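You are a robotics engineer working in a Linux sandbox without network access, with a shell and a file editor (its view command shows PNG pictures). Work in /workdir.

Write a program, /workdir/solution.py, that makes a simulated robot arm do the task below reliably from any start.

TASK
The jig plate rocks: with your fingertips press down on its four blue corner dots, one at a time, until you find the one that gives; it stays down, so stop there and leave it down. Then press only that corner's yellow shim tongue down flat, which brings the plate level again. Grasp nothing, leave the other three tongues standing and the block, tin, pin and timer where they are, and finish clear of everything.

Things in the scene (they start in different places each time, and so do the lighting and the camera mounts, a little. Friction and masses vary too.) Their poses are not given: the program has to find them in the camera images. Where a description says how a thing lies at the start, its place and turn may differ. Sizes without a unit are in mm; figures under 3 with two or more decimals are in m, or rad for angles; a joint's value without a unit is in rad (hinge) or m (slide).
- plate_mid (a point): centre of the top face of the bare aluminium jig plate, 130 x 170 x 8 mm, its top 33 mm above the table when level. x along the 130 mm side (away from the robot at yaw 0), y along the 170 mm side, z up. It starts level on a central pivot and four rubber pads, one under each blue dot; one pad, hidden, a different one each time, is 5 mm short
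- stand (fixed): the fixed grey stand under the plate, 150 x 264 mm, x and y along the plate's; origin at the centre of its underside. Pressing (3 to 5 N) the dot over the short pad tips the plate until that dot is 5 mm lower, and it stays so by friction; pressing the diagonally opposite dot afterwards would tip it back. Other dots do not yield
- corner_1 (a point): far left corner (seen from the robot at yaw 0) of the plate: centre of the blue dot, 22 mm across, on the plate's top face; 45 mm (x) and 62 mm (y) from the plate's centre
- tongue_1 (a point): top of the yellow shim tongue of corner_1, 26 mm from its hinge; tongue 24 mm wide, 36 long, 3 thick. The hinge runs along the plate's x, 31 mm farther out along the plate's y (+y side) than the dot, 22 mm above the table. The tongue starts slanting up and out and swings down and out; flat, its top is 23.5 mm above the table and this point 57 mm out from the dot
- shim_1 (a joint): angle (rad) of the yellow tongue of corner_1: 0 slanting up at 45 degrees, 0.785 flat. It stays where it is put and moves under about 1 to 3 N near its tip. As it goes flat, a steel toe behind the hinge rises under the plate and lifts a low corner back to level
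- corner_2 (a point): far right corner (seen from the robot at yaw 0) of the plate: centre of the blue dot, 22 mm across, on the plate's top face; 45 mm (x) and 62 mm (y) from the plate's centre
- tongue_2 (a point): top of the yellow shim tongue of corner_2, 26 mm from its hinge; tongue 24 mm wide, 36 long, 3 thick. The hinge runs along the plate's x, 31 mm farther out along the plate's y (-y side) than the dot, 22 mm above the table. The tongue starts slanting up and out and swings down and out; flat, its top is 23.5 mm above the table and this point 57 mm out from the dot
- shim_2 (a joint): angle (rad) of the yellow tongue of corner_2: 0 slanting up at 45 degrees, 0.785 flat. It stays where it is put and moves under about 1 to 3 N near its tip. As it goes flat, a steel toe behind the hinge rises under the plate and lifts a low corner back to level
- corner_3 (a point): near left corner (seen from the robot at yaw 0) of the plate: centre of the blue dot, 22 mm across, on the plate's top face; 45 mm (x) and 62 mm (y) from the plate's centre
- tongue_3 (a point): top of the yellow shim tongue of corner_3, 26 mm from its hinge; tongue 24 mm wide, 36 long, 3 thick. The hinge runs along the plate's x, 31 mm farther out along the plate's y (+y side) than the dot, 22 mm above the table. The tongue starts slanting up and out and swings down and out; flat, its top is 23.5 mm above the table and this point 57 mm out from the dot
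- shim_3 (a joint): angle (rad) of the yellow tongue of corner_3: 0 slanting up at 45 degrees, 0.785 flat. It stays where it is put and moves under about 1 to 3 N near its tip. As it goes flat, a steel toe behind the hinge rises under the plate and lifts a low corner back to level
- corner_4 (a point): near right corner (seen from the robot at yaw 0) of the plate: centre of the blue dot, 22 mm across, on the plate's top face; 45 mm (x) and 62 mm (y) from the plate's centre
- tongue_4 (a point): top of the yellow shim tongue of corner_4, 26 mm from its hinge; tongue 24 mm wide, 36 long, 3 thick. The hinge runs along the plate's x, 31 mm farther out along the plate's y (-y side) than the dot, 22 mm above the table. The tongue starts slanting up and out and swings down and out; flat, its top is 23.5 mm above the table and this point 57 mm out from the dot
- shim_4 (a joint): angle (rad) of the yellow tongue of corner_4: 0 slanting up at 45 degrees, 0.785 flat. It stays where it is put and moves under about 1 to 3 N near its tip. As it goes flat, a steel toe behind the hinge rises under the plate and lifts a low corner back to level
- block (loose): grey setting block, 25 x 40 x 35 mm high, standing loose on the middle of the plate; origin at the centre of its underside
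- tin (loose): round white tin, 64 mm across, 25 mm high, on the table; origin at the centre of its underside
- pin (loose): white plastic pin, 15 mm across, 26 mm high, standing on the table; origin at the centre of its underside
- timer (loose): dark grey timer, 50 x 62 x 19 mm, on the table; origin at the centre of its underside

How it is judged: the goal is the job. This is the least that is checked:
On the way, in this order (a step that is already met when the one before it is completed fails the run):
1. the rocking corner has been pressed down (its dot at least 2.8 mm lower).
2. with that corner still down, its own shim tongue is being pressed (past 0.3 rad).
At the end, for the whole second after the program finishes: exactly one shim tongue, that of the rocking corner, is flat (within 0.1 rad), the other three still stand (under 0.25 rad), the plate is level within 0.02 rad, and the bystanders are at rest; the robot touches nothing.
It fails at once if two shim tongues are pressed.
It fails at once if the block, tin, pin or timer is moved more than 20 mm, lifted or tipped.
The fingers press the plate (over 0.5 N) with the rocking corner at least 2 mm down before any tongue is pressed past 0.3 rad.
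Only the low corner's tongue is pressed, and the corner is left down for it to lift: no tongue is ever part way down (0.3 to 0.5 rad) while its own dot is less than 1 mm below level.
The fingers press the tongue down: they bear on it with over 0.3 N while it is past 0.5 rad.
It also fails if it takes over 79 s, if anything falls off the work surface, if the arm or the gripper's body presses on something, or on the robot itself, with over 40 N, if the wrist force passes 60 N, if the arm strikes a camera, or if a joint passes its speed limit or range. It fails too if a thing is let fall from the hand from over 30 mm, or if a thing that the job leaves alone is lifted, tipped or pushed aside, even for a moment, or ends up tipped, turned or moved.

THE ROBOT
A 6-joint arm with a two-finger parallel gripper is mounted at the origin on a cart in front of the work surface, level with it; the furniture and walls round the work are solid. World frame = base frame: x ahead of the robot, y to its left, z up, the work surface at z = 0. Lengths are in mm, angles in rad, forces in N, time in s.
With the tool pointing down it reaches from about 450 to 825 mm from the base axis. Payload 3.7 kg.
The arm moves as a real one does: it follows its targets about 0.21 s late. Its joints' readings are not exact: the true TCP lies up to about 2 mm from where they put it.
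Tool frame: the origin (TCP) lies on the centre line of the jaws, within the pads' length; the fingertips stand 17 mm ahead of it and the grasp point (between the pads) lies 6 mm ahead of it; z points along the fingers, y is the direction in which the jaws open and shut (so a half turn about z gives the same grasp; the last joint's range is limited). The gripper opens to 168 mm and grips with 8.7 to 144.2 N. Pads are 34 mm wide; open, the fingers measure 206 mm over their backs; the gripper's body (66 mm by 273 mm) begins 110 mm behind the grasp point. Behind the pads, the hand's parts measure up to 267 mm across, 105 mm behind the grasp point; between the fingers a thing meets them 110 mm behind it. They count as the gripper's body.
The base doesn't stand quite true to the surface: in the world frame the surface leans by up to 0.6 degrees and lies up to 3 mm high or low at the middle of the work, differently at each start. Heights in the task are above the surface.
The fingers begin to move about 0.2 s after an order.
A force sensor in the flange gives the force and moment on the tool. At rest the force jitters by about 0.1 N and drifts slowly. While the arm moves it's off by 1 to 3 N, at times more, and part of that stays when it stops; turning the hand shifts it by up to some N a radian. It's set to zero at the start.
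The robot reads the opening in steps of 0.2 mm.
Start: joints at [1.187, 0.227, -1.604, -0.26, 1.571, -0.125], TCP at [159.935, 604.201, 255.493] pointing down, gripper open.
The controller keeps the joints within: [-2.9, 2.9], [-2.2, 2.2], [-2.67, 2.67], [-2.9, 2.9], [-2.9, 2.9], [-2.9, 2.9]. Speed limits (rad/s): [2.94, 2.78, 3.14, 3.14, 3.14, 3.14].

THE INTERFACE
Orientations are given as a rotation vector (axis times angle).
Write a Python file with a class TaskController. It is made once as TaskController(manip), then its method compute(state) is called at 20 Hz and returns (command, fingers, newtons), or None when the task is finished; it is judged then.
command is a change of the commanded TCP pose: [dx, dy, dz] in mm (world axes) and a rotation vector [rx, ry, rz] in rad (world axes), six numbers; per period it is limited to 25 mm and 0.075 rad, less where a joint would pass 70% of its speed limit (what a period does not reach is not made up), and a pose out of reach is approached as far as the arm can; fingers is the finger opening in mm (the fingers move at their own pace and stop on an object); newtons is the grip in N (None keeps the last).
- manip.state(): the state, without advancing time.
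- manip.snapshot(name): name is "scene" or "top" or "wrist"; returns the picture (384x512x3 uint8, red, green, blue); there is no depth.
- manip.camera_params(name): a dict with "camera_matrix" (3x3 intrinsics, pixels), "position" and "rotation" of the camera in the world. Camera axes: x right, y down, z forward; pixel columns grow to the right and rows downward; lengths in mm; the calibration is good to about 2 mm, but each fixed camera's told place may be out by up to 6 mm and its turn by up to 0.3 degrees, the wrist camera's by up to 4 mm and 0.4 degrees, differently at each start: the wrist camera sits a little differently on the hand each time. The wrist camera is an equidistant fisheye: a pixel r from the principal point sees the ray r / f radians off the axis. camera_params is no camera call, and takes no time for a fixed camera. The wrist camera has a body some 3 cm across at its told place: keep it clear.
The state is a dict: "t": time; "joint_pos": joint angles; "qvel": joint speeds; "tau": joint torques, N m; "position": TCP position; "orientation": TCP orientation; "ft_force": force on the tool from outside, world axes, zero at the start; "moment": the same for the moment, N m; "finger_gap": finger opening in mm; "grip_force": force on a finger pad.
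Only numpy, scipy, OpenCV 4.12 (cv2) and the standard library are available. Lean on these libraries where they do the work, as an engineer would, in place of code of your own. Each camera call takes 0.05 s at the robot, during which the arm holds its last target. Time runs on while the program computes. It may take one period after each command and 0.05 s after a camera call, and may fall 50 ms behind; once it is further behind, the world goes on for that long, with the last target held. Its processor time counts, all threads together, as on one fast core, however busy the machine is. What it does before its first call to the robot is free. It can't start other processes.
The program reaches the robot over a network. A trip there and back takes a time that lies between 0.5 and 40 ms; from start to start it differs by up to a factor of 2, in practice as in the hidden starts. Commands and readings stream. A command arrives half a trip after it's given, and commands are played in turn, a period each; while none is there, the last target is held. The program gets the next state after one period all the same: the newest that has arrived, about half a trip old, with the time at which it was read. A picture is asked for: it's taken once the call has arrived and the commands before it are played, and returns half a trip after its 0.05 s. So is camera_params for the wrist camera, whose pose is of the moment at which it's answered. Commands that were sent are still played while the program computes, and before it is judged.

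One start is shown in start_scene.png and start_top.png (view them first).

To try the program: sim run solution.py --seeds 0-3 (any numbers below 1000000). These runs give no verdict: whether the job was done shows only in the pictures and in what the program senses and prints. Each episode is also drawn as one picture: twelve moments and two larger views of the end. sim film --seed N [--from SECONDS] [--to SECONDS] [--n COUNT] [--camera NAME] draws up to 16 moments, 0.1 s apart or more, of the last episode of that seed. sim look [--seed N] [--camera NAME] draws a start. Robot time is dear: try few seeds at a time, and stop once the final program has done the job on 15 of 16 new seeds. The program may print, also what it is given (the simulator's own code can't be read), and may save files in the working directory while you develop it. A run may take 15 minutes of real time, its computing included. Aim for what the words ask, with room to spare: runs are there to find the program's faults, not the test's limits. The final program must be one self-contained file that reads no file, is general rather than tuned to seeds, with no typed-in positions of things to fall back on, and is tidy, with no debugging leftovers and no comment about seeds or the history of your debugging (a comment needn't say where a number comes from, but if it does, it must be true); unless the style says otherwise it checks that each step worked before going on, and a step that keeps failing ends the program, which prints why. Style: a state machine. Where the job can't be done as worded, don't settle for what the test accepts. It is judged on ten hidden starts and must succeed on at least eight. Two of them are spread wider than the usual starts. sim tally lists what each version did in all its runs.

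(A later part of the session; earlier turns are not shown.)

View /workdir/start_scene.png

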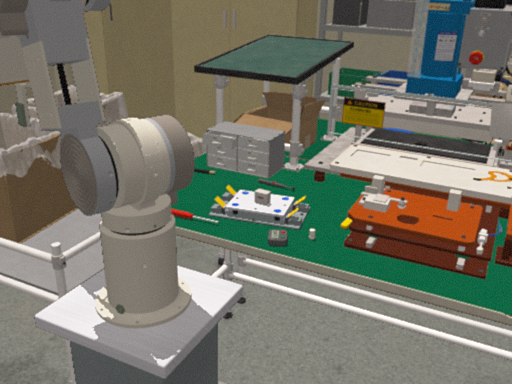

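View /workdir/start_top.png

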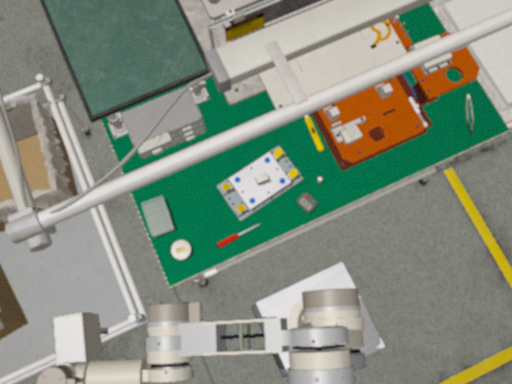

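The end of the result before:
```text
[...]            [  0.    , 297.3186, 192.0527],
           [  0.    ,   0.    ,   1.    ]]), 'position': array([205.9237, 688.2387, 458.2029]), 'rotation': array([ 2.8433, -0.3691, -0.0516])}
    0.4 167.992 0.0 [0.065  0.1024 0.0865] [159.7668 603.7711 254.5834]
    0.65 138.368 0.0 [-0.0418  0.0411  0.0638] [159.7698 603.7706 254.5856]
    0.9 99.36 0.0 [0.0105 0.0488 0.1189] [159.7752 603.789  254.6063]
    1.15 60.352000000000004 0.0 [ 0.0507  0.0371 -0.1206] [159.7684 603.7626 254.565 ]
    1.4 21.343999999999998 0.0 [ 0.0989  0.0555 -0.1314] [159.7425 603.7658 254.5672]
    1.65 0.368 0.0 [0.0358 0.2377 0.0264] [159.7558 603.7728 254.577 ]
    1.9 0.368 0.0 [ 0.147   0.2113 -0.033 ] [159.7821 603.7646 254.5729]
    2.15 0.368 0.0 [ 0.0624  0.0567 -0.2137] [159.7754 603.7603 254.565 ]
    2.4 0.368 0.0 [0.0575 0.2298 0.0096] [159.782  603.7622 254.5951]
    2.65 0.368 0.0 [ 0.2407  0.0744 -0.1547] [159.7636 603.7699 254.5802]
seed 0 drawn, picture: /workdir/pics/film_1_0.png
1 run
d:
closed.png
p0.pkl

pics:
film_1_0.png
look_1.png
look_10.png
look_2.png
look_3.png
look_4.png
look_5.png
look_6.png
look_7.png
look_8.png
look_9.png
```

```bash
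cd /workdir; cat > a.py <<'E'
import numpy as np,cv2,pickle
from scipy.spatial.transform import Rotation as R
np.set_printoptions(precision=3,suppress=True)
D=pickle.load(open('d/p0.pkl','rb'))
Rt=R.from_rotvec([2.4888,1.9157,-0.0025]).as_matrix(); p=np.array([159.779,603.78,254.6])
print(Rt)
c=D['wrist'][0]; Rc=R.from_rotvec(c['rotation']).as_matrix()
print(Rt.T@(c['position']-p)); print(Rt.T@Rc)
# rectified top view
c,im=D['top']; Rc=R.from_rotvec(c['rotation']).as_matrix()
def rect(c,im,z):
    Rc=R.from_rotvec(c['rotation']).as_matrix()
    X,Y=np.meshgrid(np.arange(1200,100,-1.5),np.arange(700,-600,-1.5),indexing='ij')
    P=(np.stack([X,Y,X*0+z],-1)-c['position'])@Rc@c['camera_matrix'].T
    o=cv2.remap(im,(P[...,0]/P[...,2]).astype('f4'),(P[...,1]/P[...,2]).astype('f4'),cv2.INTER_CUBIC)[...,::-1].copy()
    for x in range(200,1200,100):
        r=int((1200-x)/1.5); cv2.line(o,(0,r),(2000,r),(0,0,0),1); cv2.putText(o,str(x),(0,r),0,.4,(0,255,255))
    for y in range(-500,700,100):
        r=int((700-y)/1.5); cv2.line(o,(r,0),(r,2000),(0,0,0),1); cv2.putText(o,str(y),(r,10),0,.4,(0,255,255))
    return o
cv2.imwrite('m.png',np.hstack([rect(*D['top'],20),rect(*D['scene'],20)]))
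def ray(c,u):
    d=R.from_rotvec(c['rotation']).as_matrix()@np.linalg.inv(c['camera_matrix'])@np.r_[u,1.]; return c['position'],d/np.linalg.norm(d)
def tri(a,b):
    A=0;B=0
    for o,d in (ray(D['top'][0],a),ray(D['scene'][0],b)):
        M=np.eye(3)-np.outer(d,d);A=A+M;B=B+M@o
    return np.linalg.solve(A,B)
print('shelf corners',tri((96,115),(193,70)),tri((214,76),(286,77)))
cv2.imwrite('m2.png',np.hstack([cv2.resize(D[n][1][...,::-1],None,fx=2,fy=2,interpolation=cv2.INTER_CUBIC) for n in('top','scene')]))
E
python3 a.py
```

View /workdir/m.png

View /workdir/m2.png

View /workdir/pics/film_1_0.png

View /workdir/d/closed.png

```text
[[ 0.256  0.967 -0.001]
 [ 0.967 -0.256 -0.002]
 [-0.002 -0.    -1.   ]]
[  93.088   22.94  -203.777]
[[ 0.001 -0.963 -0.271]
 [ 1.     0.001  0.   ]
 [-0.    -0.271  0.963]]
shelf corners [808.83  374.311 343.903] [794.886  16.236 339.667]
```

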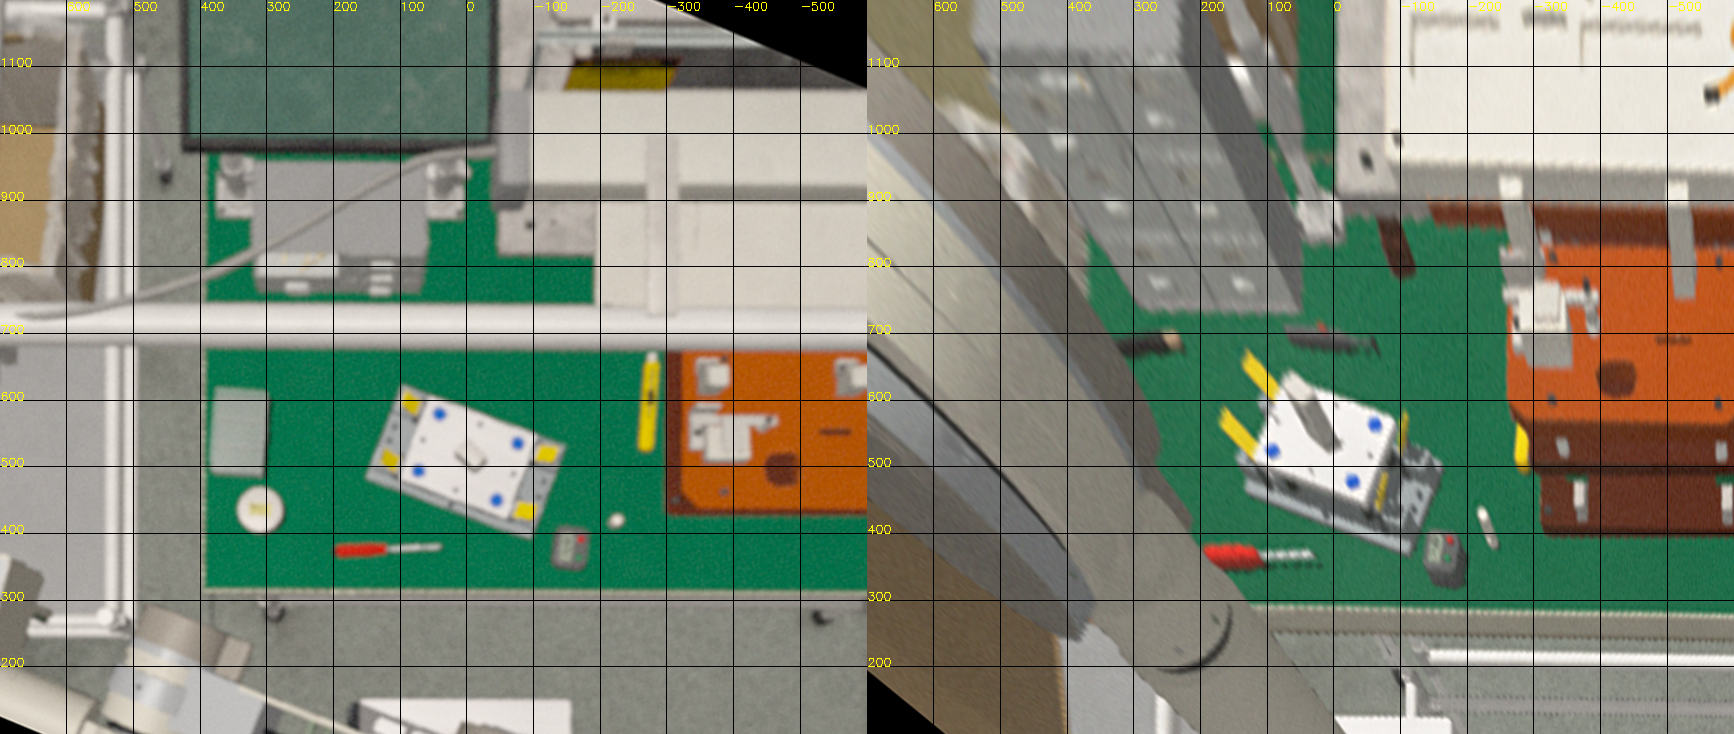

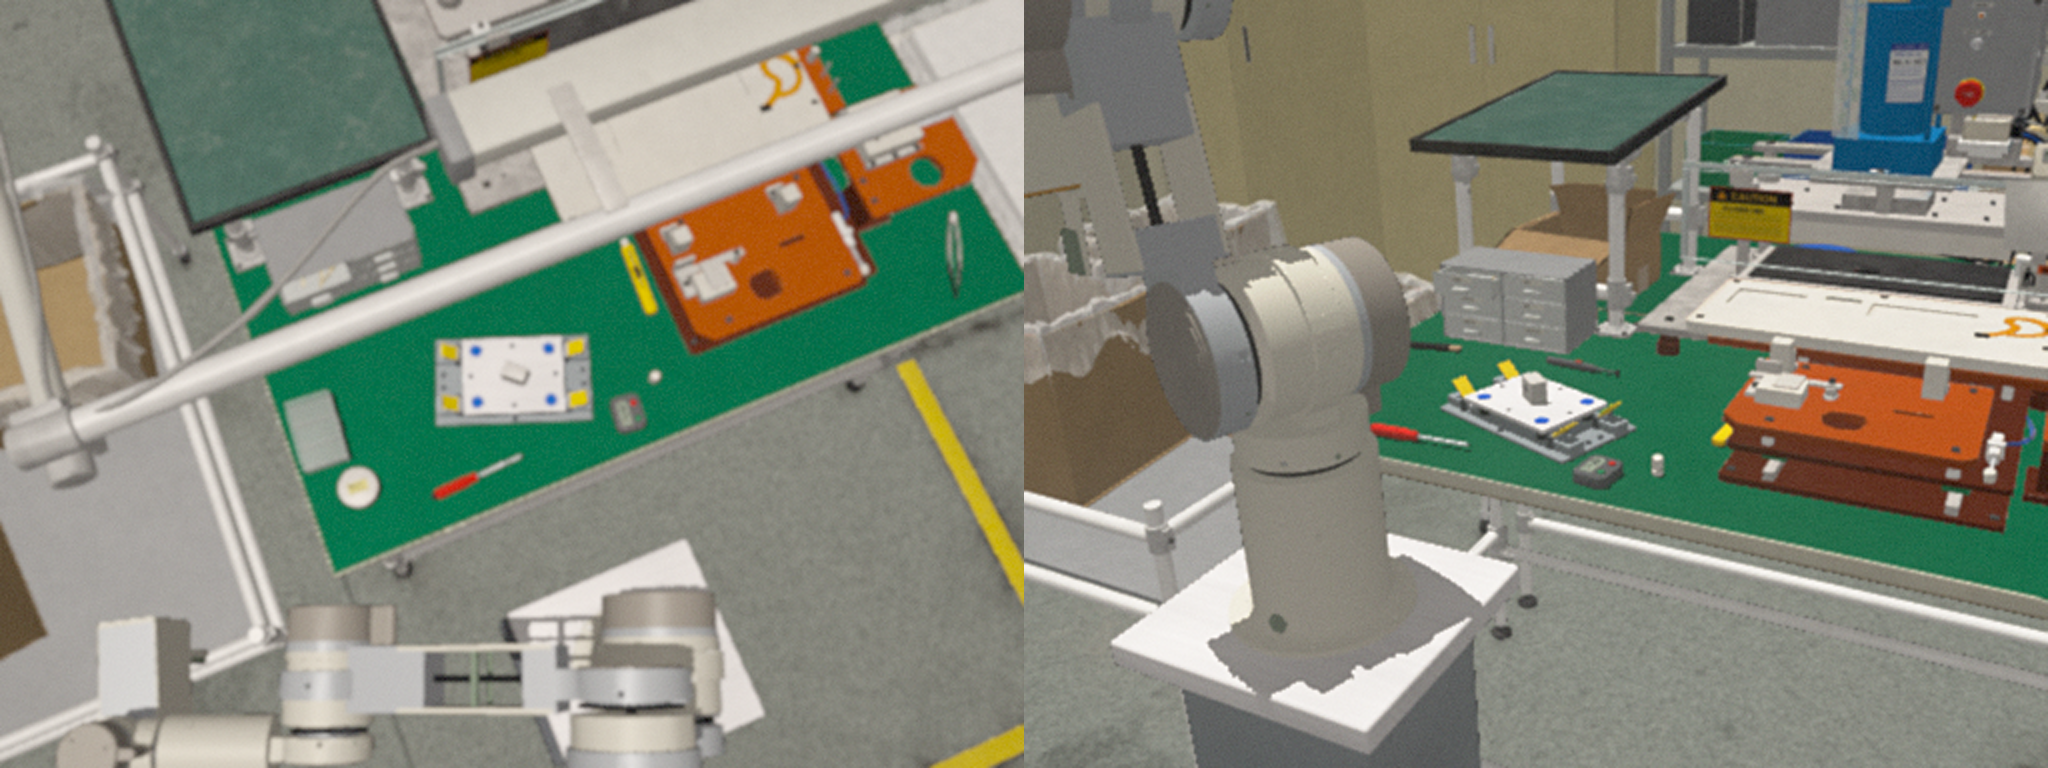

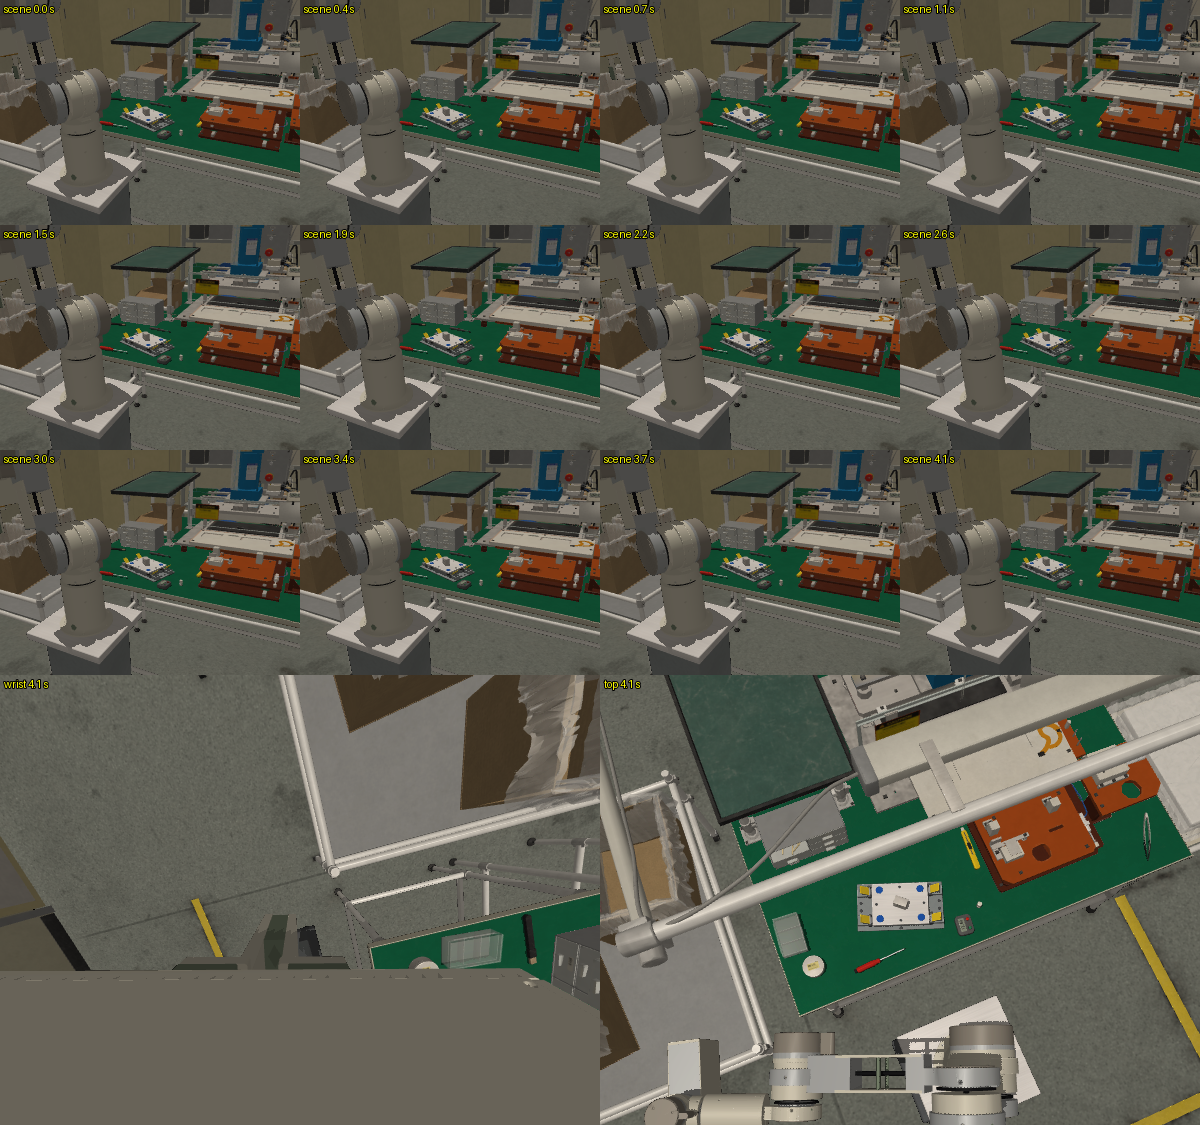

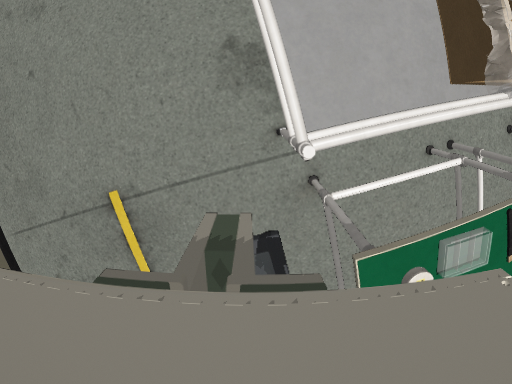

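```bash
cd /workdir; cat > probe1.py <<'E'
import numpy as np, cv2, pickle
from scipy.spatial.transform import Rotation as R
np.set_printoptions(precision=2,suppress=True,linewidth=150)
def down(yaw): return R.from_euler('z',yaw)*R.from_rotvec([np.pi,0,0])
class TaskController:
    def __init__(s,m):
        s.m=m; s.st=m.state(); s.p=s.st['position'].copy(); s.r=R.from_rotvec(s.st['orientation'])
        s.log=[]; s.pics=[]; s.g=s.run(); s.tag=''
    def step(s,p,r=None):
        r=s.r if r is None else r
        c=np.r_[p-s.p,(r*s.r.inv()).as_rotvec()]; s.p=np.array(p,float); s.r=r; return c
    def move(s,p,r,v=200,arc=False):
        p0=s.p.copy(); r0=s.r; w=(r*r0.inv()).as_rotvec(); p=np.array(p,float)
        n=int(max(np.linalg.norm(p-p0)/v,np.linalg.norm(w)/.6,.4)*1.5*20)
        for i in range(1,n+1):
            u=i/n;u=u*u*(3-2*u)
            q=p0+u*(p-p0)
            if arc:
                rr=np.hypot(*p0[:2])*(1-u)+u*np.hypot(*p[:2]); q[:2]*=rr/np.hypot(*q[:2])
            yield s.step(q,R.from_rotvec(w*u)*r0)
        for i in range(12): yield np.zeros(6)
        print(round(s.st['t'],2),'at',s.p,s.st['position']-s.p,s.st['joint_pos'],s.st['ft_force'])
    def pic(s):
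        s.pics.append((s.m.camera_params('wrist'),s.m.snapshot('wrist'),s.st))
    def run(s):
        yield from s.move([520,0,230],down(0),300,True); s.pic()
        yield from s.move([480,0,140],down(0)); s.pic()
        yield from s.move([470,0,110],down(-.35)); s.pic()
        yield from s.move([410,0,110],down(-.35)); s.pic()
        yield from s.move([380,0,110],down(-.35)); s.pic()
        yield from s.move([470,0,110],down(-.35))
        for d in ([572,41],[488,72],[445,-44],[529,-75]):
            yield from s.move(d+[95],down(-.35))
            yield from s.move(d+[60],down(-.35)); s.pic()
            f0=s.st['ft_force'][2]; s.tag='press'
            while s.st['ft_force'][2]-f0<9 and s.p[2]>36:
                yield s.step(s.p-[0,0,.2])
            for i in range(12): yield np.zeros(6)
            s.pic(); s.tag='up'
            yield from s.move(d+[60],down(-.35),20); s.pic(); s.tag=''
            yield from s.move(d+[95],down(-.35))
        yield from s.move([470,0,110],down(-.35)); s.pic()
    def compute(s,st):
        s.st=st; s.log.append((s.tag,s.p.copy(),st))
        c=next(s.g,None)
        if c is None:
            pickle.dump((s.log,s.pics),open('d/p1.pkl','wb')); return None
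        return c,0,30
E
sim run probe1.py --seeds 0; python3 -c "import matplotlib; print('mpl')"
```

```text
seed 0: stopped at 31.99 s: the force at the wrist passed 60 N (31.99 s)
  peaks (forces smoothed over 0.04 s; joint_speed as a share of its limit): {'wrist_N': 60.46, 'joint_speed': 0.24}
  printed:
    4.09 at [520.   0. 230.] [0.17 0.72 0.85] [-0.15 -0.06 -2.   -0.37  1.57 -0.15] [ 8.68 -9.16 -0.3 ]
    5.47 at [480.   0. 140.] [0.48 0.4  1.46] [-0.16 -0.03 -2.28 -0.69  1.57 -0.16] [ 8.66 -9.99  0.45]
    7.0 at [470.   0. 110.] [0.26 0.49 1.07] [-0.17  0.03 -2.36 -0.82  1.57  0.18] [  8.16 -12.97   0.23]
    8.28 at [410.   0. 110.] [0.17 0.51 0.46] [-0.19 -0.17 -2.53 -0.8   1.57  0.16] [  9.03 -13.49   0.1 ]
    9.56 at [380.   0. 110.] [0.13 0.43 0.65] [-0.21 -0.29 -2.62 -0.76  1.57  0.14] [  9.06 -13.55   0.09]
    10.89 at [470.   0. 110.] [0.02 0.27 1.45] [-0.17  0.03 -2.36 -0.82  1.57  0.18] [  8.06 -13.76   0.39]
    12.29 at [572.  41.  95.] [0.18 0.13 1.51] [-0.06  0.34 -2.03 -0.8   1.57  0.29] [  7.92 -13.55  -0.34]
    13.49 at [572.  41.  60.] [0.36 0.39 1.37] [-0.06  0.42 -2.06 -0.91  1.57  0.29] [  7.6  -13.57   0.18]
    17.6 at [572.  41.  60.] [0.09 0.46 0.74] [-0.06  0.43 -2.06 -0.91  1.57  0.29] [  8.17 -14.07  -0.84]
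    18.88 at [572.  41.  95.] [-0.01  0.47  0.44] [-0.06  0.34 -2.03 -0.8   1.57  0.29] [  8.45 -13.67  -0.41]
    20.12 at [488.  72.  95.] [0.3  0.16 0.48] [-0.01  0.14 -2.3  -0.87  1.57  0.34] [  8.6  -13.57   0.33]
    21.32 at [488.  72.  60.] [0.41 0.42 1.39] [-0.01  0.25 -2.33 -1.01  1.57  0.34] [  8.16 -13.59   0.08]
    25.38 at [488.  72.  60.] [0.02 0.55 0.72] [-0.01  0.26 -2.33 -1.02  1.57  0.34] [  8.27 -13.58  -0.78]
    26.66 at [488.  72.  95.] [-0.07  0.41  0.39] [-0.01  0.14 -2.3  -0.87  1.57  0.34] [  8.12 -13.64  -0.31]
    28.16 at [445. -44.  95.] [0.21 1.02 0.76] [-0.27  0.01 -2.45 -0.89  1.57  0.08] [  8.38 -13.16   0.01]
    29.36 at [445. -44.  60.] [0.44 0.33 1.44] [-0.27  0.15 -2.48 -1.06  1.57  0.08] [  8.24 -14.03   0.27]
seed 0 drawn, picture: /workdir/pics/film_2_0.png
1 run
Traceback (most recent call last):
  File "<string>", line 1, in <module>
    import matplotlib; print('mpl')
    ^^^^^^^^^^^^^^^^^
ModuleNotFoundError: No module named 'matplotlib'
```

View /workdir/pics/film_2_0.png

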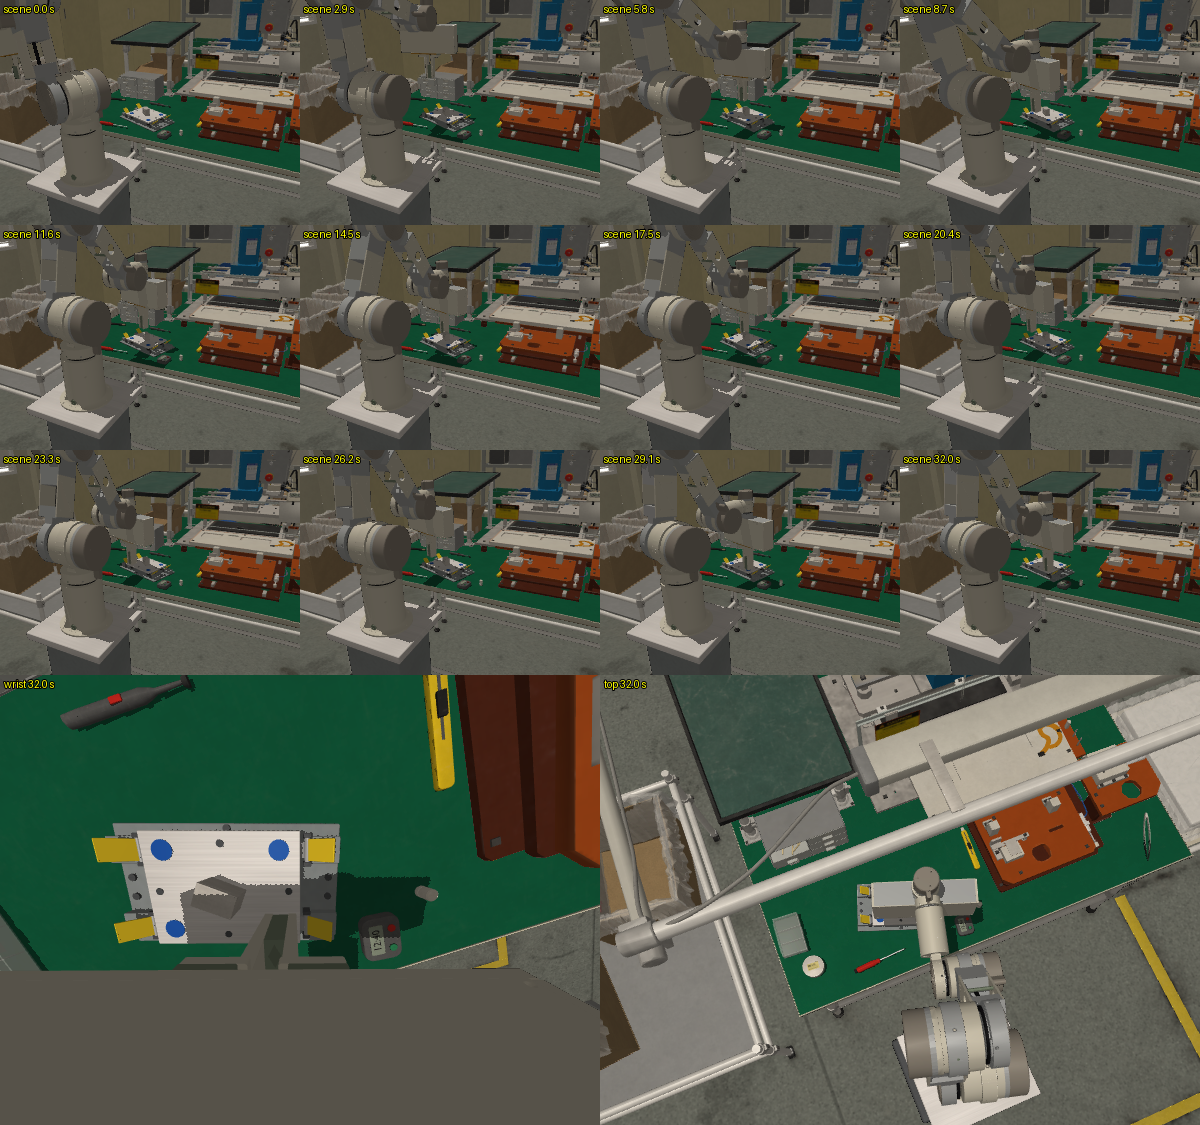

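```bash
cd /workdir; python3 - <<'E'
s=open('probe1.py').read()
a=s.index("        yield from s.move([410"); b=s.index("    def compute")
s=s[:a]+'''        for d in ([572,41],[488,72],[445,-44],[529,-75]):
            yield from s.move(d+[95],down(-.35))
            yield from s.move(d+[55],down(-.35)); s.pic()
            f0=s.st['ft_force'][2]; s.tag='press'; n=0
            while n<8 and s.p[2]>40:
                f=s.st['ft_force'][2]-f0
                n+= f>8
                yield s.step(s.p-[0,0,np.clip((9-f)*.012,-.1,.06)])
            for i in range(8): yield np.zeros(6)
            s.pic(); s.tag='up'
            yield from s.move(d+[55],down(-.35),10); s.pic(); s.tag=''
            yield from s.move(d+[95],down(-.35))
            pickle.dump((s.log,s.pics),open('d/p1.pkl','wb'))
        yield from s.move([470,0,110],down(-.35)); s.pic()
'''+s[b:]
open('probe1.py','w').write(s)
E
sim run probe1.py --seeds 0 | cut -c1-130
cat > b.py <<'E'
import pickle,numpy as np,cv2
np.set_printoptions(precision=2,suppress=True,linewidth=150)
L,P=pickle.load(open('d/p1.pkl','rb'))
for i,(t,p,s) in enumerate(L):
    if t and i%3==0: print(t,'%.2f cmd %.2f z %.2f'%(s['t'],p[2],s['position'][2]),s['ft_force'],s['moment'])
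im=[p[1][...,::-1] for p in P]
im=[im[i] for i in (0,1,2,4,7,10,13,-1,-2)]
cv2.imwrite('m.png',np.vstack([np.hstack(im[i*3:i*3+3]) for i in range(3)]))
E
python3 b.py
```

View /workdir/m.png

```text
seed 0: ran (50.62 s)
  peaks (forces smoothed over 0.04 s; joint_speed as a share of its limit): {'wrist_N': 18.77, 'joint_speed': 0.23}
  printed:
    4.09 at [520.   0. 230.] [0.17 0.72 0.85] [-0.15 -0.06 -2.   -0.37  1.57 -0.15] [ 8.68 -9.16 -0.3 ]
    5.47 at [480.   0. 140.] [0.48 0.4  1.46] [-0.16 -0.03 -2.28 -0.69  1.57 -0.16] [ 8.66 -9.99  0.45]
    7.0 at [470.   0. 110.] [0.26 0.49 1.07] [-0.17  0.03 -2.36 -0.82  1.57  0.18] [  8.16 -12.97   0.23]
    8.47 at [572.  41.  95.] [0.14 0.08 1.46] [-0.06  0.34 -2.03 -0.8   1.57  0.29] [  7.78 -14.01   0.33]
    9.68 at [572.  41.  55.] [0.4  0.35 1.43] [-0.06  0.44 -2.06 -0.93  1.57  0.29] [  8.15 -14.27   0.37]
    14.29 at [572.  41.  55.] [0.06 0.47 0.77] [-0.06  0.44 -2.06 -0.93  1.57  0.29] [  8.24 -13.27  -0.19]
    15.57 at [572.  41.  95.] [-0.03  0.46  0.38] [-0.06  0.34 -2.03 -0.8   1.57  0.29] [  8.45 -14.1   -0.39]
    16.82 at [488.  72.  95.] [0.3  0.21 0.48] [-0.01  0.14 -2.3  -0.87  1.57  0.34] [  8.87 -13.43  -0.29]
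    18.02 at [488.  72.  55.] [0.43 0.45 1.45] [-0.01  0.27 -2.33 -1.04  1.57  0.34] [  7.77 -13.29  -0.12]
    22.52 at [488.  72.  55.] [0.1  0.43 0.83] [-0.01  0.27 -2.33 -1.04  1.57  0.34] [  8.49 -13.35  -0.18]
    23.8 at [488.  72.  95.] [-0.09  0.43  0.34] [-0.01  0.14 -2.3  -0.87  1.57  0.34] [  8.72 -13.78  -0.29]
    25.3 at [445. -44.  95.] [0.23 1.02 0.78] [-0.27  0.01 -2.45 -0.89  1.57  0.08] [  8.61 -13.46  -0.16]
    26.5 at [445. -44.  55.] [0.5  0.33 1.53] [-0.27  0.17 -2.48 -1.08  1.57  0.08] [  7.87 -13.81   0.16]
    31.51 at [445. -44.  55.] [0.1  0.43 0.81] [-0.27  0.17 -2.48 -1.08  1.57  0.08] [  8.36 -13.59   0.05]
    32.79 at [445. -44.  95.] [-0.11  0.47  0.31] [-0.27  0.01 -2.45 -0.89  1.57  0.08] [  8.1  -14.08   0.35]
    34.04 at [529. -75.  95.] [0.07 0.52 1.42] [-0.29  0.24 -2.17 -0.84  1.57  0.06] [  8.28 -13.86   0.37]
    35.24 at [529. -75.  55.] [0.41 0.33 1.45] [-0.29  0.36 -2.2  -0.98  1.57  0.06] [  8.36 -13.78   0.23]
    46.65 at [529. -75.  55.] [0.12 0.38 0.84] [-0.29  0.36 -2.2  -0.98  1.57  0.06] [  8.21 -13.66  -0.06]
    47.93 at [529. -75.  95.] [-0.05  0.51  0.33] [-0.29  0.24 -2.17 -0.84  1.57  0.06] [  9.01 -13.57  -0.1 ]
    49.23 at [470.   0. 110.] [0.19 0.08 0.45] [-0.17  0.03 -2.36 -0.82  1.57  0.18] [  8.38 -13.36   0.39]
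seed 0 drawn, picture: /workdir/pics/film_3_0.png
1 run
press 9.91 cmd 54.82 z 55.99 [  8.17 -14.18   0.32] [-0.48 -0.28 -0.14]
press 10.06 cmd 54.64 z 55.82 [  8.62 -13.78   0.44] [-0.48 -0.29 -0.14]
press 10.21 cmd 54.46 z 55.63 [  8.32 -13.91   0.27] [-0.49 -0.3  -0.15]
press 10.36 cmd 54.28 z 55.39 [  8.46 -14.29   0.51] [-0.48 -0.29 -0.15]
press 10.51 cmd 54.10 z 55.23 [  8.46 -13.9    0.51] [-0.47 -0.28 -0.15]
press 10.66 cmd 53.92 z 55.07 [  8.75 -14.18   0.54] [-0.48 -0.29 -0.14]
press 10.81 cmd 53.74 z 54.89 [  8.33 -14.01   0.67] [-0.48 -0.29 -0.15]
press 10.96 cmd 53.56 z 54.70 [  8.49 -13.88   0.37] [-0.48 -0.28 -0.15]
press 11.11 cmd 53.38 z 54.52 [  8.21 -13.9    0.34] [-0.47 -0.29 -0.15]
press 11.26 cmd 53.20 z 54.32 [  8.14 -14.16   0.4 ] [-0.47 -0.28 -0.14]
press 11.41 cmd 53.02 z 54.19 [  8.3  -14.15   0.24] [-0.47 -0.29 -0.14]
press 11.56 cmd 52.84 z 53.99 [  8.05 -13.96   0.46] [-0.47 -0.27 -0.14]
press 11.71 cmd 52.66 z 53.82 [  8.2  -13.79   0.46] [-0.48 -0.29 -0.15]
press 11.86 cmd 52.48 z 53.63 [  8.35 -13.65   0.48] [-0.48 -0.28 -0.15]
press 12.01 cmd 52.30 z 53.47 [  7.42 -14.07   1.6 ] [-0.45  0.03 -0.13]
press 12.16 cmd 52.13 z 53.40 [  3.42 -13.73   6.89] [-0.4   1.15 -0.07]
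press 12.31 cmd 52.11 z 53.37 [ -0.31 -14.04  11.57] [-0.37  2.18 -0.02]
press 12.46 cmd 52.20 z 53.34 [ -1.33 -13.96  12.57] [-0.35  2.48 -0.  ]
press 12.61 cmd 52.32 z 53.34 [ -1.15 -14.17  12.75] [-0.36  2.47  0.  ]
press 12.76 cmd 52.32 z 53.32 [ -1.13 -14.13  12.83] [-0.36  2.48  0.  ]
press 12.91 cmd 52.32 z 53.33 [ -1.19 -14.15  12.67] [-0.36  2.46  0.01]
up 13.14 cmd 52.37 z 53.34 [ -1.   -14.03  12.79] [-0.36  2.47 -0.01]
up 13.29 cmd 53.01 z 53.34 [ -1.27 -13.94  12.76] [-0.36  2.47 -0.01]
up 13.44 cmd 53.99 z 53.38 [  2.99 -13.72   8.64] [-0.38  1.21 -0.06]
up 13.59 cmd 54.80 z 53.56 [  8.43 -13.72  -0.27] [-0.47 -0.29 -0.16]
up 13.74 cmd 55.00 z 54.54 [  8.66 -13.87  -0.06] [-0.47 -0.31 -0.16]
up 13.89 cmd 55.00 z 55.34 [  8.57 -13.5   -0.27] [-0.47 -0.29 -0.15]
up 14.04 cmd 55.00 z 55.62 [  8.19 -13.28  -0.11] [-0.47 -0.29 -0.14]
up 14.19 cmd 55.00 z 55.73 [  8.22 -13.64  -0.07] [-0.46 -0.29 -0.16]
press 18.25 cmd 54.82 z 56.04 [  8.1  -13.54   0.26] [-0.47 -0.28 -0.14]
press 18.40 cmd 54.64 z 55.84 [  8.5  -13.54   0.16] [-0.48 -0.29 -0.14]
press 18.55 cmd 54.46 z 55.62 [  8.39 -13.49   0.42] [-0.46 -0.29 -0.14]
press 18.70 cmd 54.28 z 55.43 [  8.55 -13.63   0.2 ] [-0.47 -0.29 -0.14]
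press 18.85 cmd 54.10 z 55.23 [  8.33 -13.62   0.29] [-0.47 -0.29 -0.14]
press 19.00 cmd 53.92 z 55.07 [  8.3  -14.06   0.24] [-0.47 -0.29 -0.14]
press 19.15 cmd 53.74 z 54.89 [  8.74 -13.77   0.24] [-0.48 -0.29 -0.15]
press 19.30 cmd 53.56 z 54.69 [  8.22 -13.64   0.23] [-0.46 -0.28 -0.15]
press 19.45 cmd 53.38 z 54.52 [  8.24 -13.61   0.27] [-0.48 -0.3  -0.15]
press 19.60 cmd 53.20 z 54.35 [  8.73 -13.47   0.21] [-0.46 -0.3  -0.14]
press 19.75 cmd 53.02 z 54.16 [  8.46 -13.62   0.25] [-0.46 -0.29 -0.14]
press 19.90 cmd 52.84 z 54.00 [  8.29 -13.48   0.28] [-0.47 -0.3  -0.15]
press 20.05 cmd 52.66 z 53.80 [  8.43 -13.52   0.19] [-0.47 -0.3  -0.14]
press 20.20 cmd 52.48 z 53.62 [  8.71 -13.56   0.59] [-0.46 -0.29 -0.14]
press 20.35 cmd 52.30 z 53.51 [  4.93 -13.58   5.8 ] [-0.41  0.77 -0.09]
press 20.50 cmd 52.26 z 53.46 [  0.94 -14.12  11.57] [-0.44  1.97 -0.02]
press 20.65 cmd 52.40 z 53.45 [ -0.52 -14.19  13.56] [-0.48  2.34 -0.02]
press 20.80 cmd 52.56 z 53.46 [ -0.35 -14.37  13.43] [-0.48  2.35 -0.01]
press 20.95 cmd 52.62 z 53.43 [ -0.4  -14.12  13.55] [-0.48  2.34 -0.01]
press 21.10 cmd 52.62 z 53.46 [ -0.61 -14.17  13.62] [-0.47  2.36 -0.01]
press 21.25 cmd 52.62 z 53.44 [ -0.49 -14.3   13.28] [-0.48  2.35 -0.02]
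up 21.48 cmd 52.99 z 53.42 [ -0.51 -14.19  13.55] [-0.48  2.34 -0.01]
up 21.62 cmd 53.81 z 53.49 [  4.99 -14.06   7.89] [-0.5   0.79 -0.09]
up 21.77 cmd 54.63 z 53.61 [  8.88 -13.17  -0.02] [-0.45 -0.3  -0.15]
up 21.93 cmd 55.00 z 54.46 [  8.8  -13.23   0.54] [-0.46 -0.29 -0.15]
up 22.07 cmd 55.00 z 55.38 [  8.46 -13.52   0.23] [-0.46 -0.29 -0.14]
up 22.23 cmd 55.00 z 55.70 [  8.44 -13.37  -0.22] [-0.47 -0.29 -0.13]
up 22.38 cmd 55.00 z 55.73 [  8.66 -13.26  -0.1 ] [-0.46 -0.29 -0.15]
up 22.52 cmd 55.00 z 55.83 [  8.49 -13.35  -0.18] [-0.46 -0.29 -0.15]
press 26.73 cmd 54.82 z 56.03 [  7.97 -14.01  -0.11] [-0.48 -0.27 -0.14]
press 26.88 cmd 54.64 z 55.86 [  7.85 -14.07  -0.08] [-0.48 -0.28 -0.14]
press 27.03 cmd 54.46 z 55.63 [  8.1  -14.17   0.29] [-0.49 -0.28 -0.15]
press 27.18 cmd 54.28 z 55.43 [  8.16 -14.    -0.03] [-0.47 -0.27 -0.14]
press 27.33 cmd 54.10 z 55.25 [  8.3  -13.77  -0.33] [-0.48 -0.29 -0.15]
press 27.48 cmd 53.92 z 55.06 [  8.18 -13.78   0.1 ] [-0.48 -0.3  -0.15]
press 27.63 cmd 53.74 z 54.89 [  8.3  -13.6    0.06] [-0.48 -0.28 -0.15]
press 27.78 cmd 53.56 z 54.69 [  8.19 -13.59   0.04] [-0.47 -0.29 -0.15]
press 27.93 cmd 53.38 z 54.52 [  7.85 -13.91   0.19] [-0.47 -0.28 -0.15]
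press 28.08 cmd 53.20 z 54.35 [  8.43 -13.79   0.02] [-0.48 -0.28 -0.14]
press 28.23 cmd 53.02 z 54.14 [  8.09 -13.81  -0.1 ] [-0.47 -0.27 -0.14]
press 28.38 cmd 52.84 z 53.99 [  8.2  -13.8    0.17] [-0.48 -0.29 -0.13]
press 28.53 cmd 52.66 z 53.81 [  8.34 -13.71   0.28] [-0.47 -0.3  -0.13]
press 28.68 cmd 52.48 z 53.61 [  8.32 -13.64   0.09] [-0.47 -0.29 -0.14]
press 28.83 cmd 52.30 z 53.45 [  8.44 -13.51  -0.02] [-0.46 -0.29 -0.13]
press 28.98 cmd 52.12 z 53.28 [  8.42 -13.51   0.19] [-0.47 -0.29 -0.14]
press 29.13 cmd 51.94 z 53.07 [  8.21 -13.75   0.38] [-0.47 -0.28 -0.14]
press 29.28 cmd 51.76 z 52.90 [  8.16 -13.87   0.47] [-0.46 -0.25 -0.14]
press 29.43 cmd 51.59 z 52.81 [  3.22 -12.87   8.17] [-0.09  1.17 -0.07]
press 29.58 cmd 51.64 z 52.76 [ -1.37 -11.87  14.66] [ 0.24  2.47 -0.  ]
press 29.73 cmd 51.86 z 52.76 [ -1.87 -11.93  15.84] [ 0.28  2.67 -0.  ]
press 29.88 cmd 52.02 z 52.76 [ -1.93 -11.98  15.64] [0.28 2.66 0.01]
press 30.03 cmd 52.02 z 52.76 [ -2.02 -11.9   15.67] [ 0.27  2.67 -0.  ]
press 30.18 cmd 52.02 z 52.75 [ -1.92 -11.96  15.72] [ 0.29  2.67 -0.  ]
up 30.41 cmd 52.24 z 52.74 [ -1.57 -12.08  15.86] [ 0.26  2.56 -0.  ]
up 30.56 cmd 53.14 z 52.84 [  6.18 -13.51   6.33] [-0.27  0.3  -0.12]
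up 30.71 cmd 54.23 z 52.95 [  8.18 -13.55  -0.03] [-0.47 -0.3  -0.15]
up 30.86 cmd 54.94 z 53.95 [  8.22 -13.47   0.24] [-0.46 -0.28 -0.15]
up 31.01 cmd 55.00 z 55.34 [  8.43 -13.66   0.04] [-0.48 -0.29 -0.15]
up 31.16 cmd 55.00 z 55.73 [  8.36 -13.56  -0.06] [-0.47 -0.28 -0.14]
up 31.31 cmd 55.00 z 55.74 [  8.67 -13.69  -0.06] [-0.48 -0.29 -0.15]
up 31.46 cmd 55.00 z 55.79 [  8.27 -13.7   -0.04] [-0.49 -0.29 -0.15]
press 35.38 cmd 54.94 z 56.12 [  8.46 -13.6   -0.12] [-0.47 -0.28 -0.15]
press 35.52 cmd 54.76 z 55.97 [  8.38 -13.88   0.2 ] [-0.47 -0.29 -0.15]
press 35.67 cmd 54.58 z 55.75 [  8.48 -13.96   0.04] [-0.48 -0.29 -0.15]
press 35.83 cmd 54.40 z 55.54 [  8.05 -13.62  -0.08] [-0.47 -0.27 -0.14]
press 35.98 cmd 54.22 z 55.35 [  8.22 -14.12   0.24] [-0.48 -0.29 -0.14]
press 36.12 cmd 54.04 z 55.20 [  8.37 -13.98   0.41] [-0.47 -0.29 -0.15]
press 36.27 cmd 53.86 z 55.00 [  8.45 -13.69   0.59] [-0.47 -0.3  -0.14]
press 36.42 cmd 53.68 z 54.83 [  8.04 -13.82   0.35] [-0.47 -0.28 -0.14]
press 36.58 cmd 53.50 z 54.62 [  8.19 -13.6    0.27] [-0.46 -0.28 -0.14]
press 36.73 cmd 53.32 z 54.45 [  8.14 -13.73   0.25] [-0.46 -0.28 -0.14]
press 36.88 cmd 53.14 z 54.27 [  7.96 -13.82   0.43] [-0.46 -0.28 -0.13]
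press 37.02 cmd 52.96 z 54.11 [  8.43 -13.5    0.38] [-0.46 -0.28 -0.14]
press 37.17 cmd 52.78 z 53.93 [  8.32 -13.78   0.48] [-0.47 -0.29 -0.14]
press 37.33 cmd 52.60 z 53.71 [  8.45 -14.06   0.46] [-0.48 -0.29 -0.14]
press 37.48 cmd 52.42 z 53.56 [  8.63 -13.92   0.42] [-0.47 -0.3  -0.15]
press 37.62 cmd 52.24 z 53.37 [  8.26 -14.25   0.48] [-0.49 -0.29 -0.14]
press 37.77 cmd 52.06 z 53.21 [  8.31 -14.08   0.69] [-0.47 -0.29 -0.13]
press 37.92 cmd 51.88 z 53.01 [  8.46 -14.24   0.61] [-0.47 -0.3  -0.15]
press 38.08 cmd 51.70 z 52.83 [  8.18 -13.71   0.73] [-0.47 -0.29 -0.14]
press 38.23 cmd 51.52 z 52.71 [  7.08 -14.02   2.41] [-0.43  0.   -0.13]
press 38.38 cmd 51.34 z 52.56 [  6.34 -14.14   3.95] [-0.38  0.36 -0.11]
press 38.52 cmd 51.18 z 52.40 [  5.74 -14.06   5.38] [-0.41  0.57 -0.1 ]
press 38.67 cmd 51.04 z 52.22 [  5.66 -14.26   5.43] [-0.52  0.55 -0.1 ]
press 38.83 cmd 50.91 z 52.09 [  5.7  -14.59   5.48] [-0.6   0.56 -0.08]
press 38.98 cmd 50.78 z 51.98 [  5.7  -14.57   5.64] [-0.6   0.56 -0.09]
press 39.12 cmd 50.65 z 51.87 [  5.46 -14.37   5.83] [-0.6   0.57 -0.08]
press 39.27 cmd 50.53 z 51.75 [  5.54 -14.44   5.86] [-0.6   0.58 -0.09]
press 39.42 cmd 50.42 z 51.64 [  5.59 -14.5    6.16] [-0.6   0.58 -0.09]
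press 39.58 cmd 50.31 z 51.50 [  5.75 -14.4    5.93] [-0.64  0.6  -0.08]
press 39.73 cmd 50.20 z 51.44 [  5.66 -14.46   6.28] [-0.63  0.59 -0.09]
press 39.88 cmd 50.09 z 51.34 [  5.54 -14.31   6.32] [-0.61  0.59 -0.08]
press 40.02 cmd 49.99 z 51.24 [  5.4  -14.35   6.26] [-0.6   0.6  -0.07]
press 40.17 cmd 49.89 z 51.15 [  5.6  -14.39   6.72] [-0.64  0.61 -0.09]
press 40.33 cmd 49.80 z 51.05 [  5.5  -14.63   6.53] [-0.63  0.61 -0.08]
press 40.48 cmd 49.70 z 50.93 [  5.3  -14.64   6.72] [-0.66  0.62 -0.09]
press 40.62 cmd 49.61 z 50.88 [  5.49 -14.24   6.52] [-0.64  0.62 -0.08]
press 40.77 cmd 49.52 z 50.79 [  5.45 -14.27   7.07] [-0.62  0.62 -0.09]
press 40.92 cmd 49.44 z 50.69 [  5.07 -14.33   6.77] [-0.65  0.64 -0.09]
press 41.08 cmd 49.35 z 50.61 [  5.22 -14.31   6.97] [-0.63  0.62 -0.08]
press 41.23 cmd 49.27 z 50.55 [  5.39 -14.36   7.05] [-0.64  0.63 -0.08]
press 41.38 cmd 49.20 z 50.48 [  5.17 -14.3    7.11] [-0.64  0.62 -0.08]
press 41.52 cmd 49.12 z 50.40 [  5.3  -14.45   7.07] [-0.66  0.64 -0.07]
press 41.67 cmd 49.04 z 50.34 [  5.26 -14.55   7.05] [-0.68  0.66 -0.07]
press 41.83 cmd 48.96 z 50.26 [  5.21 -14.3    7.22] [-0.65  0.66 -0.08]
press 41.98 cmd 48.89 z 50.21 [  5.49 -14.52   7.04] [-0.69  0.66 -0.06]
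press 42.12 cmd 48.82 z 50.13 [  5.43 -14.36   7.33] [-0.66  0.65 -0.08]
press 42.27 cmd 48.74 z 50.04 [  5.36 -14.58   7.23] [-0.68  0.66 -0.09]
press 42.42 cmd 48.68 z 50.00 [  5.12 -14.62   7.4 ] [-0.71  0.67 -0.08]
press 42.58 cmd 48.61 z 49.95 [  5.32 -14.54   7.43] [-0.67  0.67 -0.08]
press 42.73 cmd 48.54 z 49.87 [  5.22 -14.53   7.52] [-0.7   0.67 -0.08]
press 42.88 cmd 48.48 z 49.80 [  5.46 -14.72   7.75] [-0.7   0.67 -0.08]
press 43.02 cmd 48.42 z 49.76 [  5.35 -14.82   7.47] [-0.68  0.67 -0.07]
press 43.17 cmd 48.36 z 49.68 [  5.57 -14.87   7.59] [-0.7   0.69 -0.07]
press 43.33 cmd 48.31 z 49.59 [  5.32 -14.76   7.34] [-0.72  0.69 -0.08]
press 43.48 cmd 48.24 z 49.54 [  5.2  -14.49   7.78] [-0.69  0.69 -0.08]
press 43.62 cmd 48.19 z 49.51 [  5.05 -14.45   7.74] [-0.69  0.7  -0.07]
press 43.77 cmd 48.14 z 49.47 [  5.33 -14.65   7.79] [-0.71  0.7  -0.06]
press 43.92 cmd 48.08 z 49.41 [  5.29 -14.58   7.69] [-0.69  0.7  -0.07]
press 44.08 cmd 48.03 z 49.38 [  5.05 -14.63   8.05] [-0.68  0.75 -0.06]
press 44.23 cmd 48.00 z 49.37 [  4.84 -14.67   8.76] [-0.66  0.86 -0.07]
press 44.38 cmd 47.99 z 49.32 [  4.39 -14.71   9.08] [-0.65  0.96 -0.05]
press 44.52 cmd 47.99 z 49.30 [  4.06 -14.49   9.14] [-0.63  1.03 -0.04]
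press 44.67 cmd 47.99 z 49.32 [  4.02 -14.53   9.23] [-0.63  1.04 -0.05]
press 44.83 cmd 47.99 z 49.32 [  3.93 -14.56   9.42] [-0.63  1.04 -0.06]
up 45.05 cmd 48.04 z 49.31 [  4.05 -14.57   9.34] [-0.63  1.04 -0.06]
up 45.20 cmd 48.66 z 49.31 [  4.09 -14.71   9.3 ] [-0.63  1.04 -0.05]
up 45.35 cmd 49.81 z 49.33 [  4.8  -14.98   9.04] [-0.69  0.79 -0.07]
up 45.50 cmd 51.24 z 49.80 [  9.65 -14.75   2.05] [-0.68 -0.66 -0.16]
up 45.65 cmd 52.72 z 50.59 [  8.36 -13.39  -0.49] [-0.46 -0.29 -0.14]
up 45.80 cmd 54.00 z 52.23 [  8.14 -13.87   0.21] [-0.47 -0.27 -0.15]
up 45.95 cmd 54.82 z 54.05 [  8.43 -13.53  -0.49] [-0.46 -0.29 -0.15]
up 46.10 cmd 55.00 z 55.20 [  7.95 -13.55  -0.18] [-0.47 -0.28 -0.14]
up 46.25 cmd 55.00 z 55.67 [  8.39 -13.45  -0.37] [-0.47 -0.29 -0.14]
up 46.40 cmd 55.00 z 55.72 [  8.32 -13.44  -0.34] [-0.47 -0.27 -0.15]
up 46.55 cmd 55.00 z 55.78 [  8.42 -13.44  -0.11] [-0.47 -0.28 -0.14]
```

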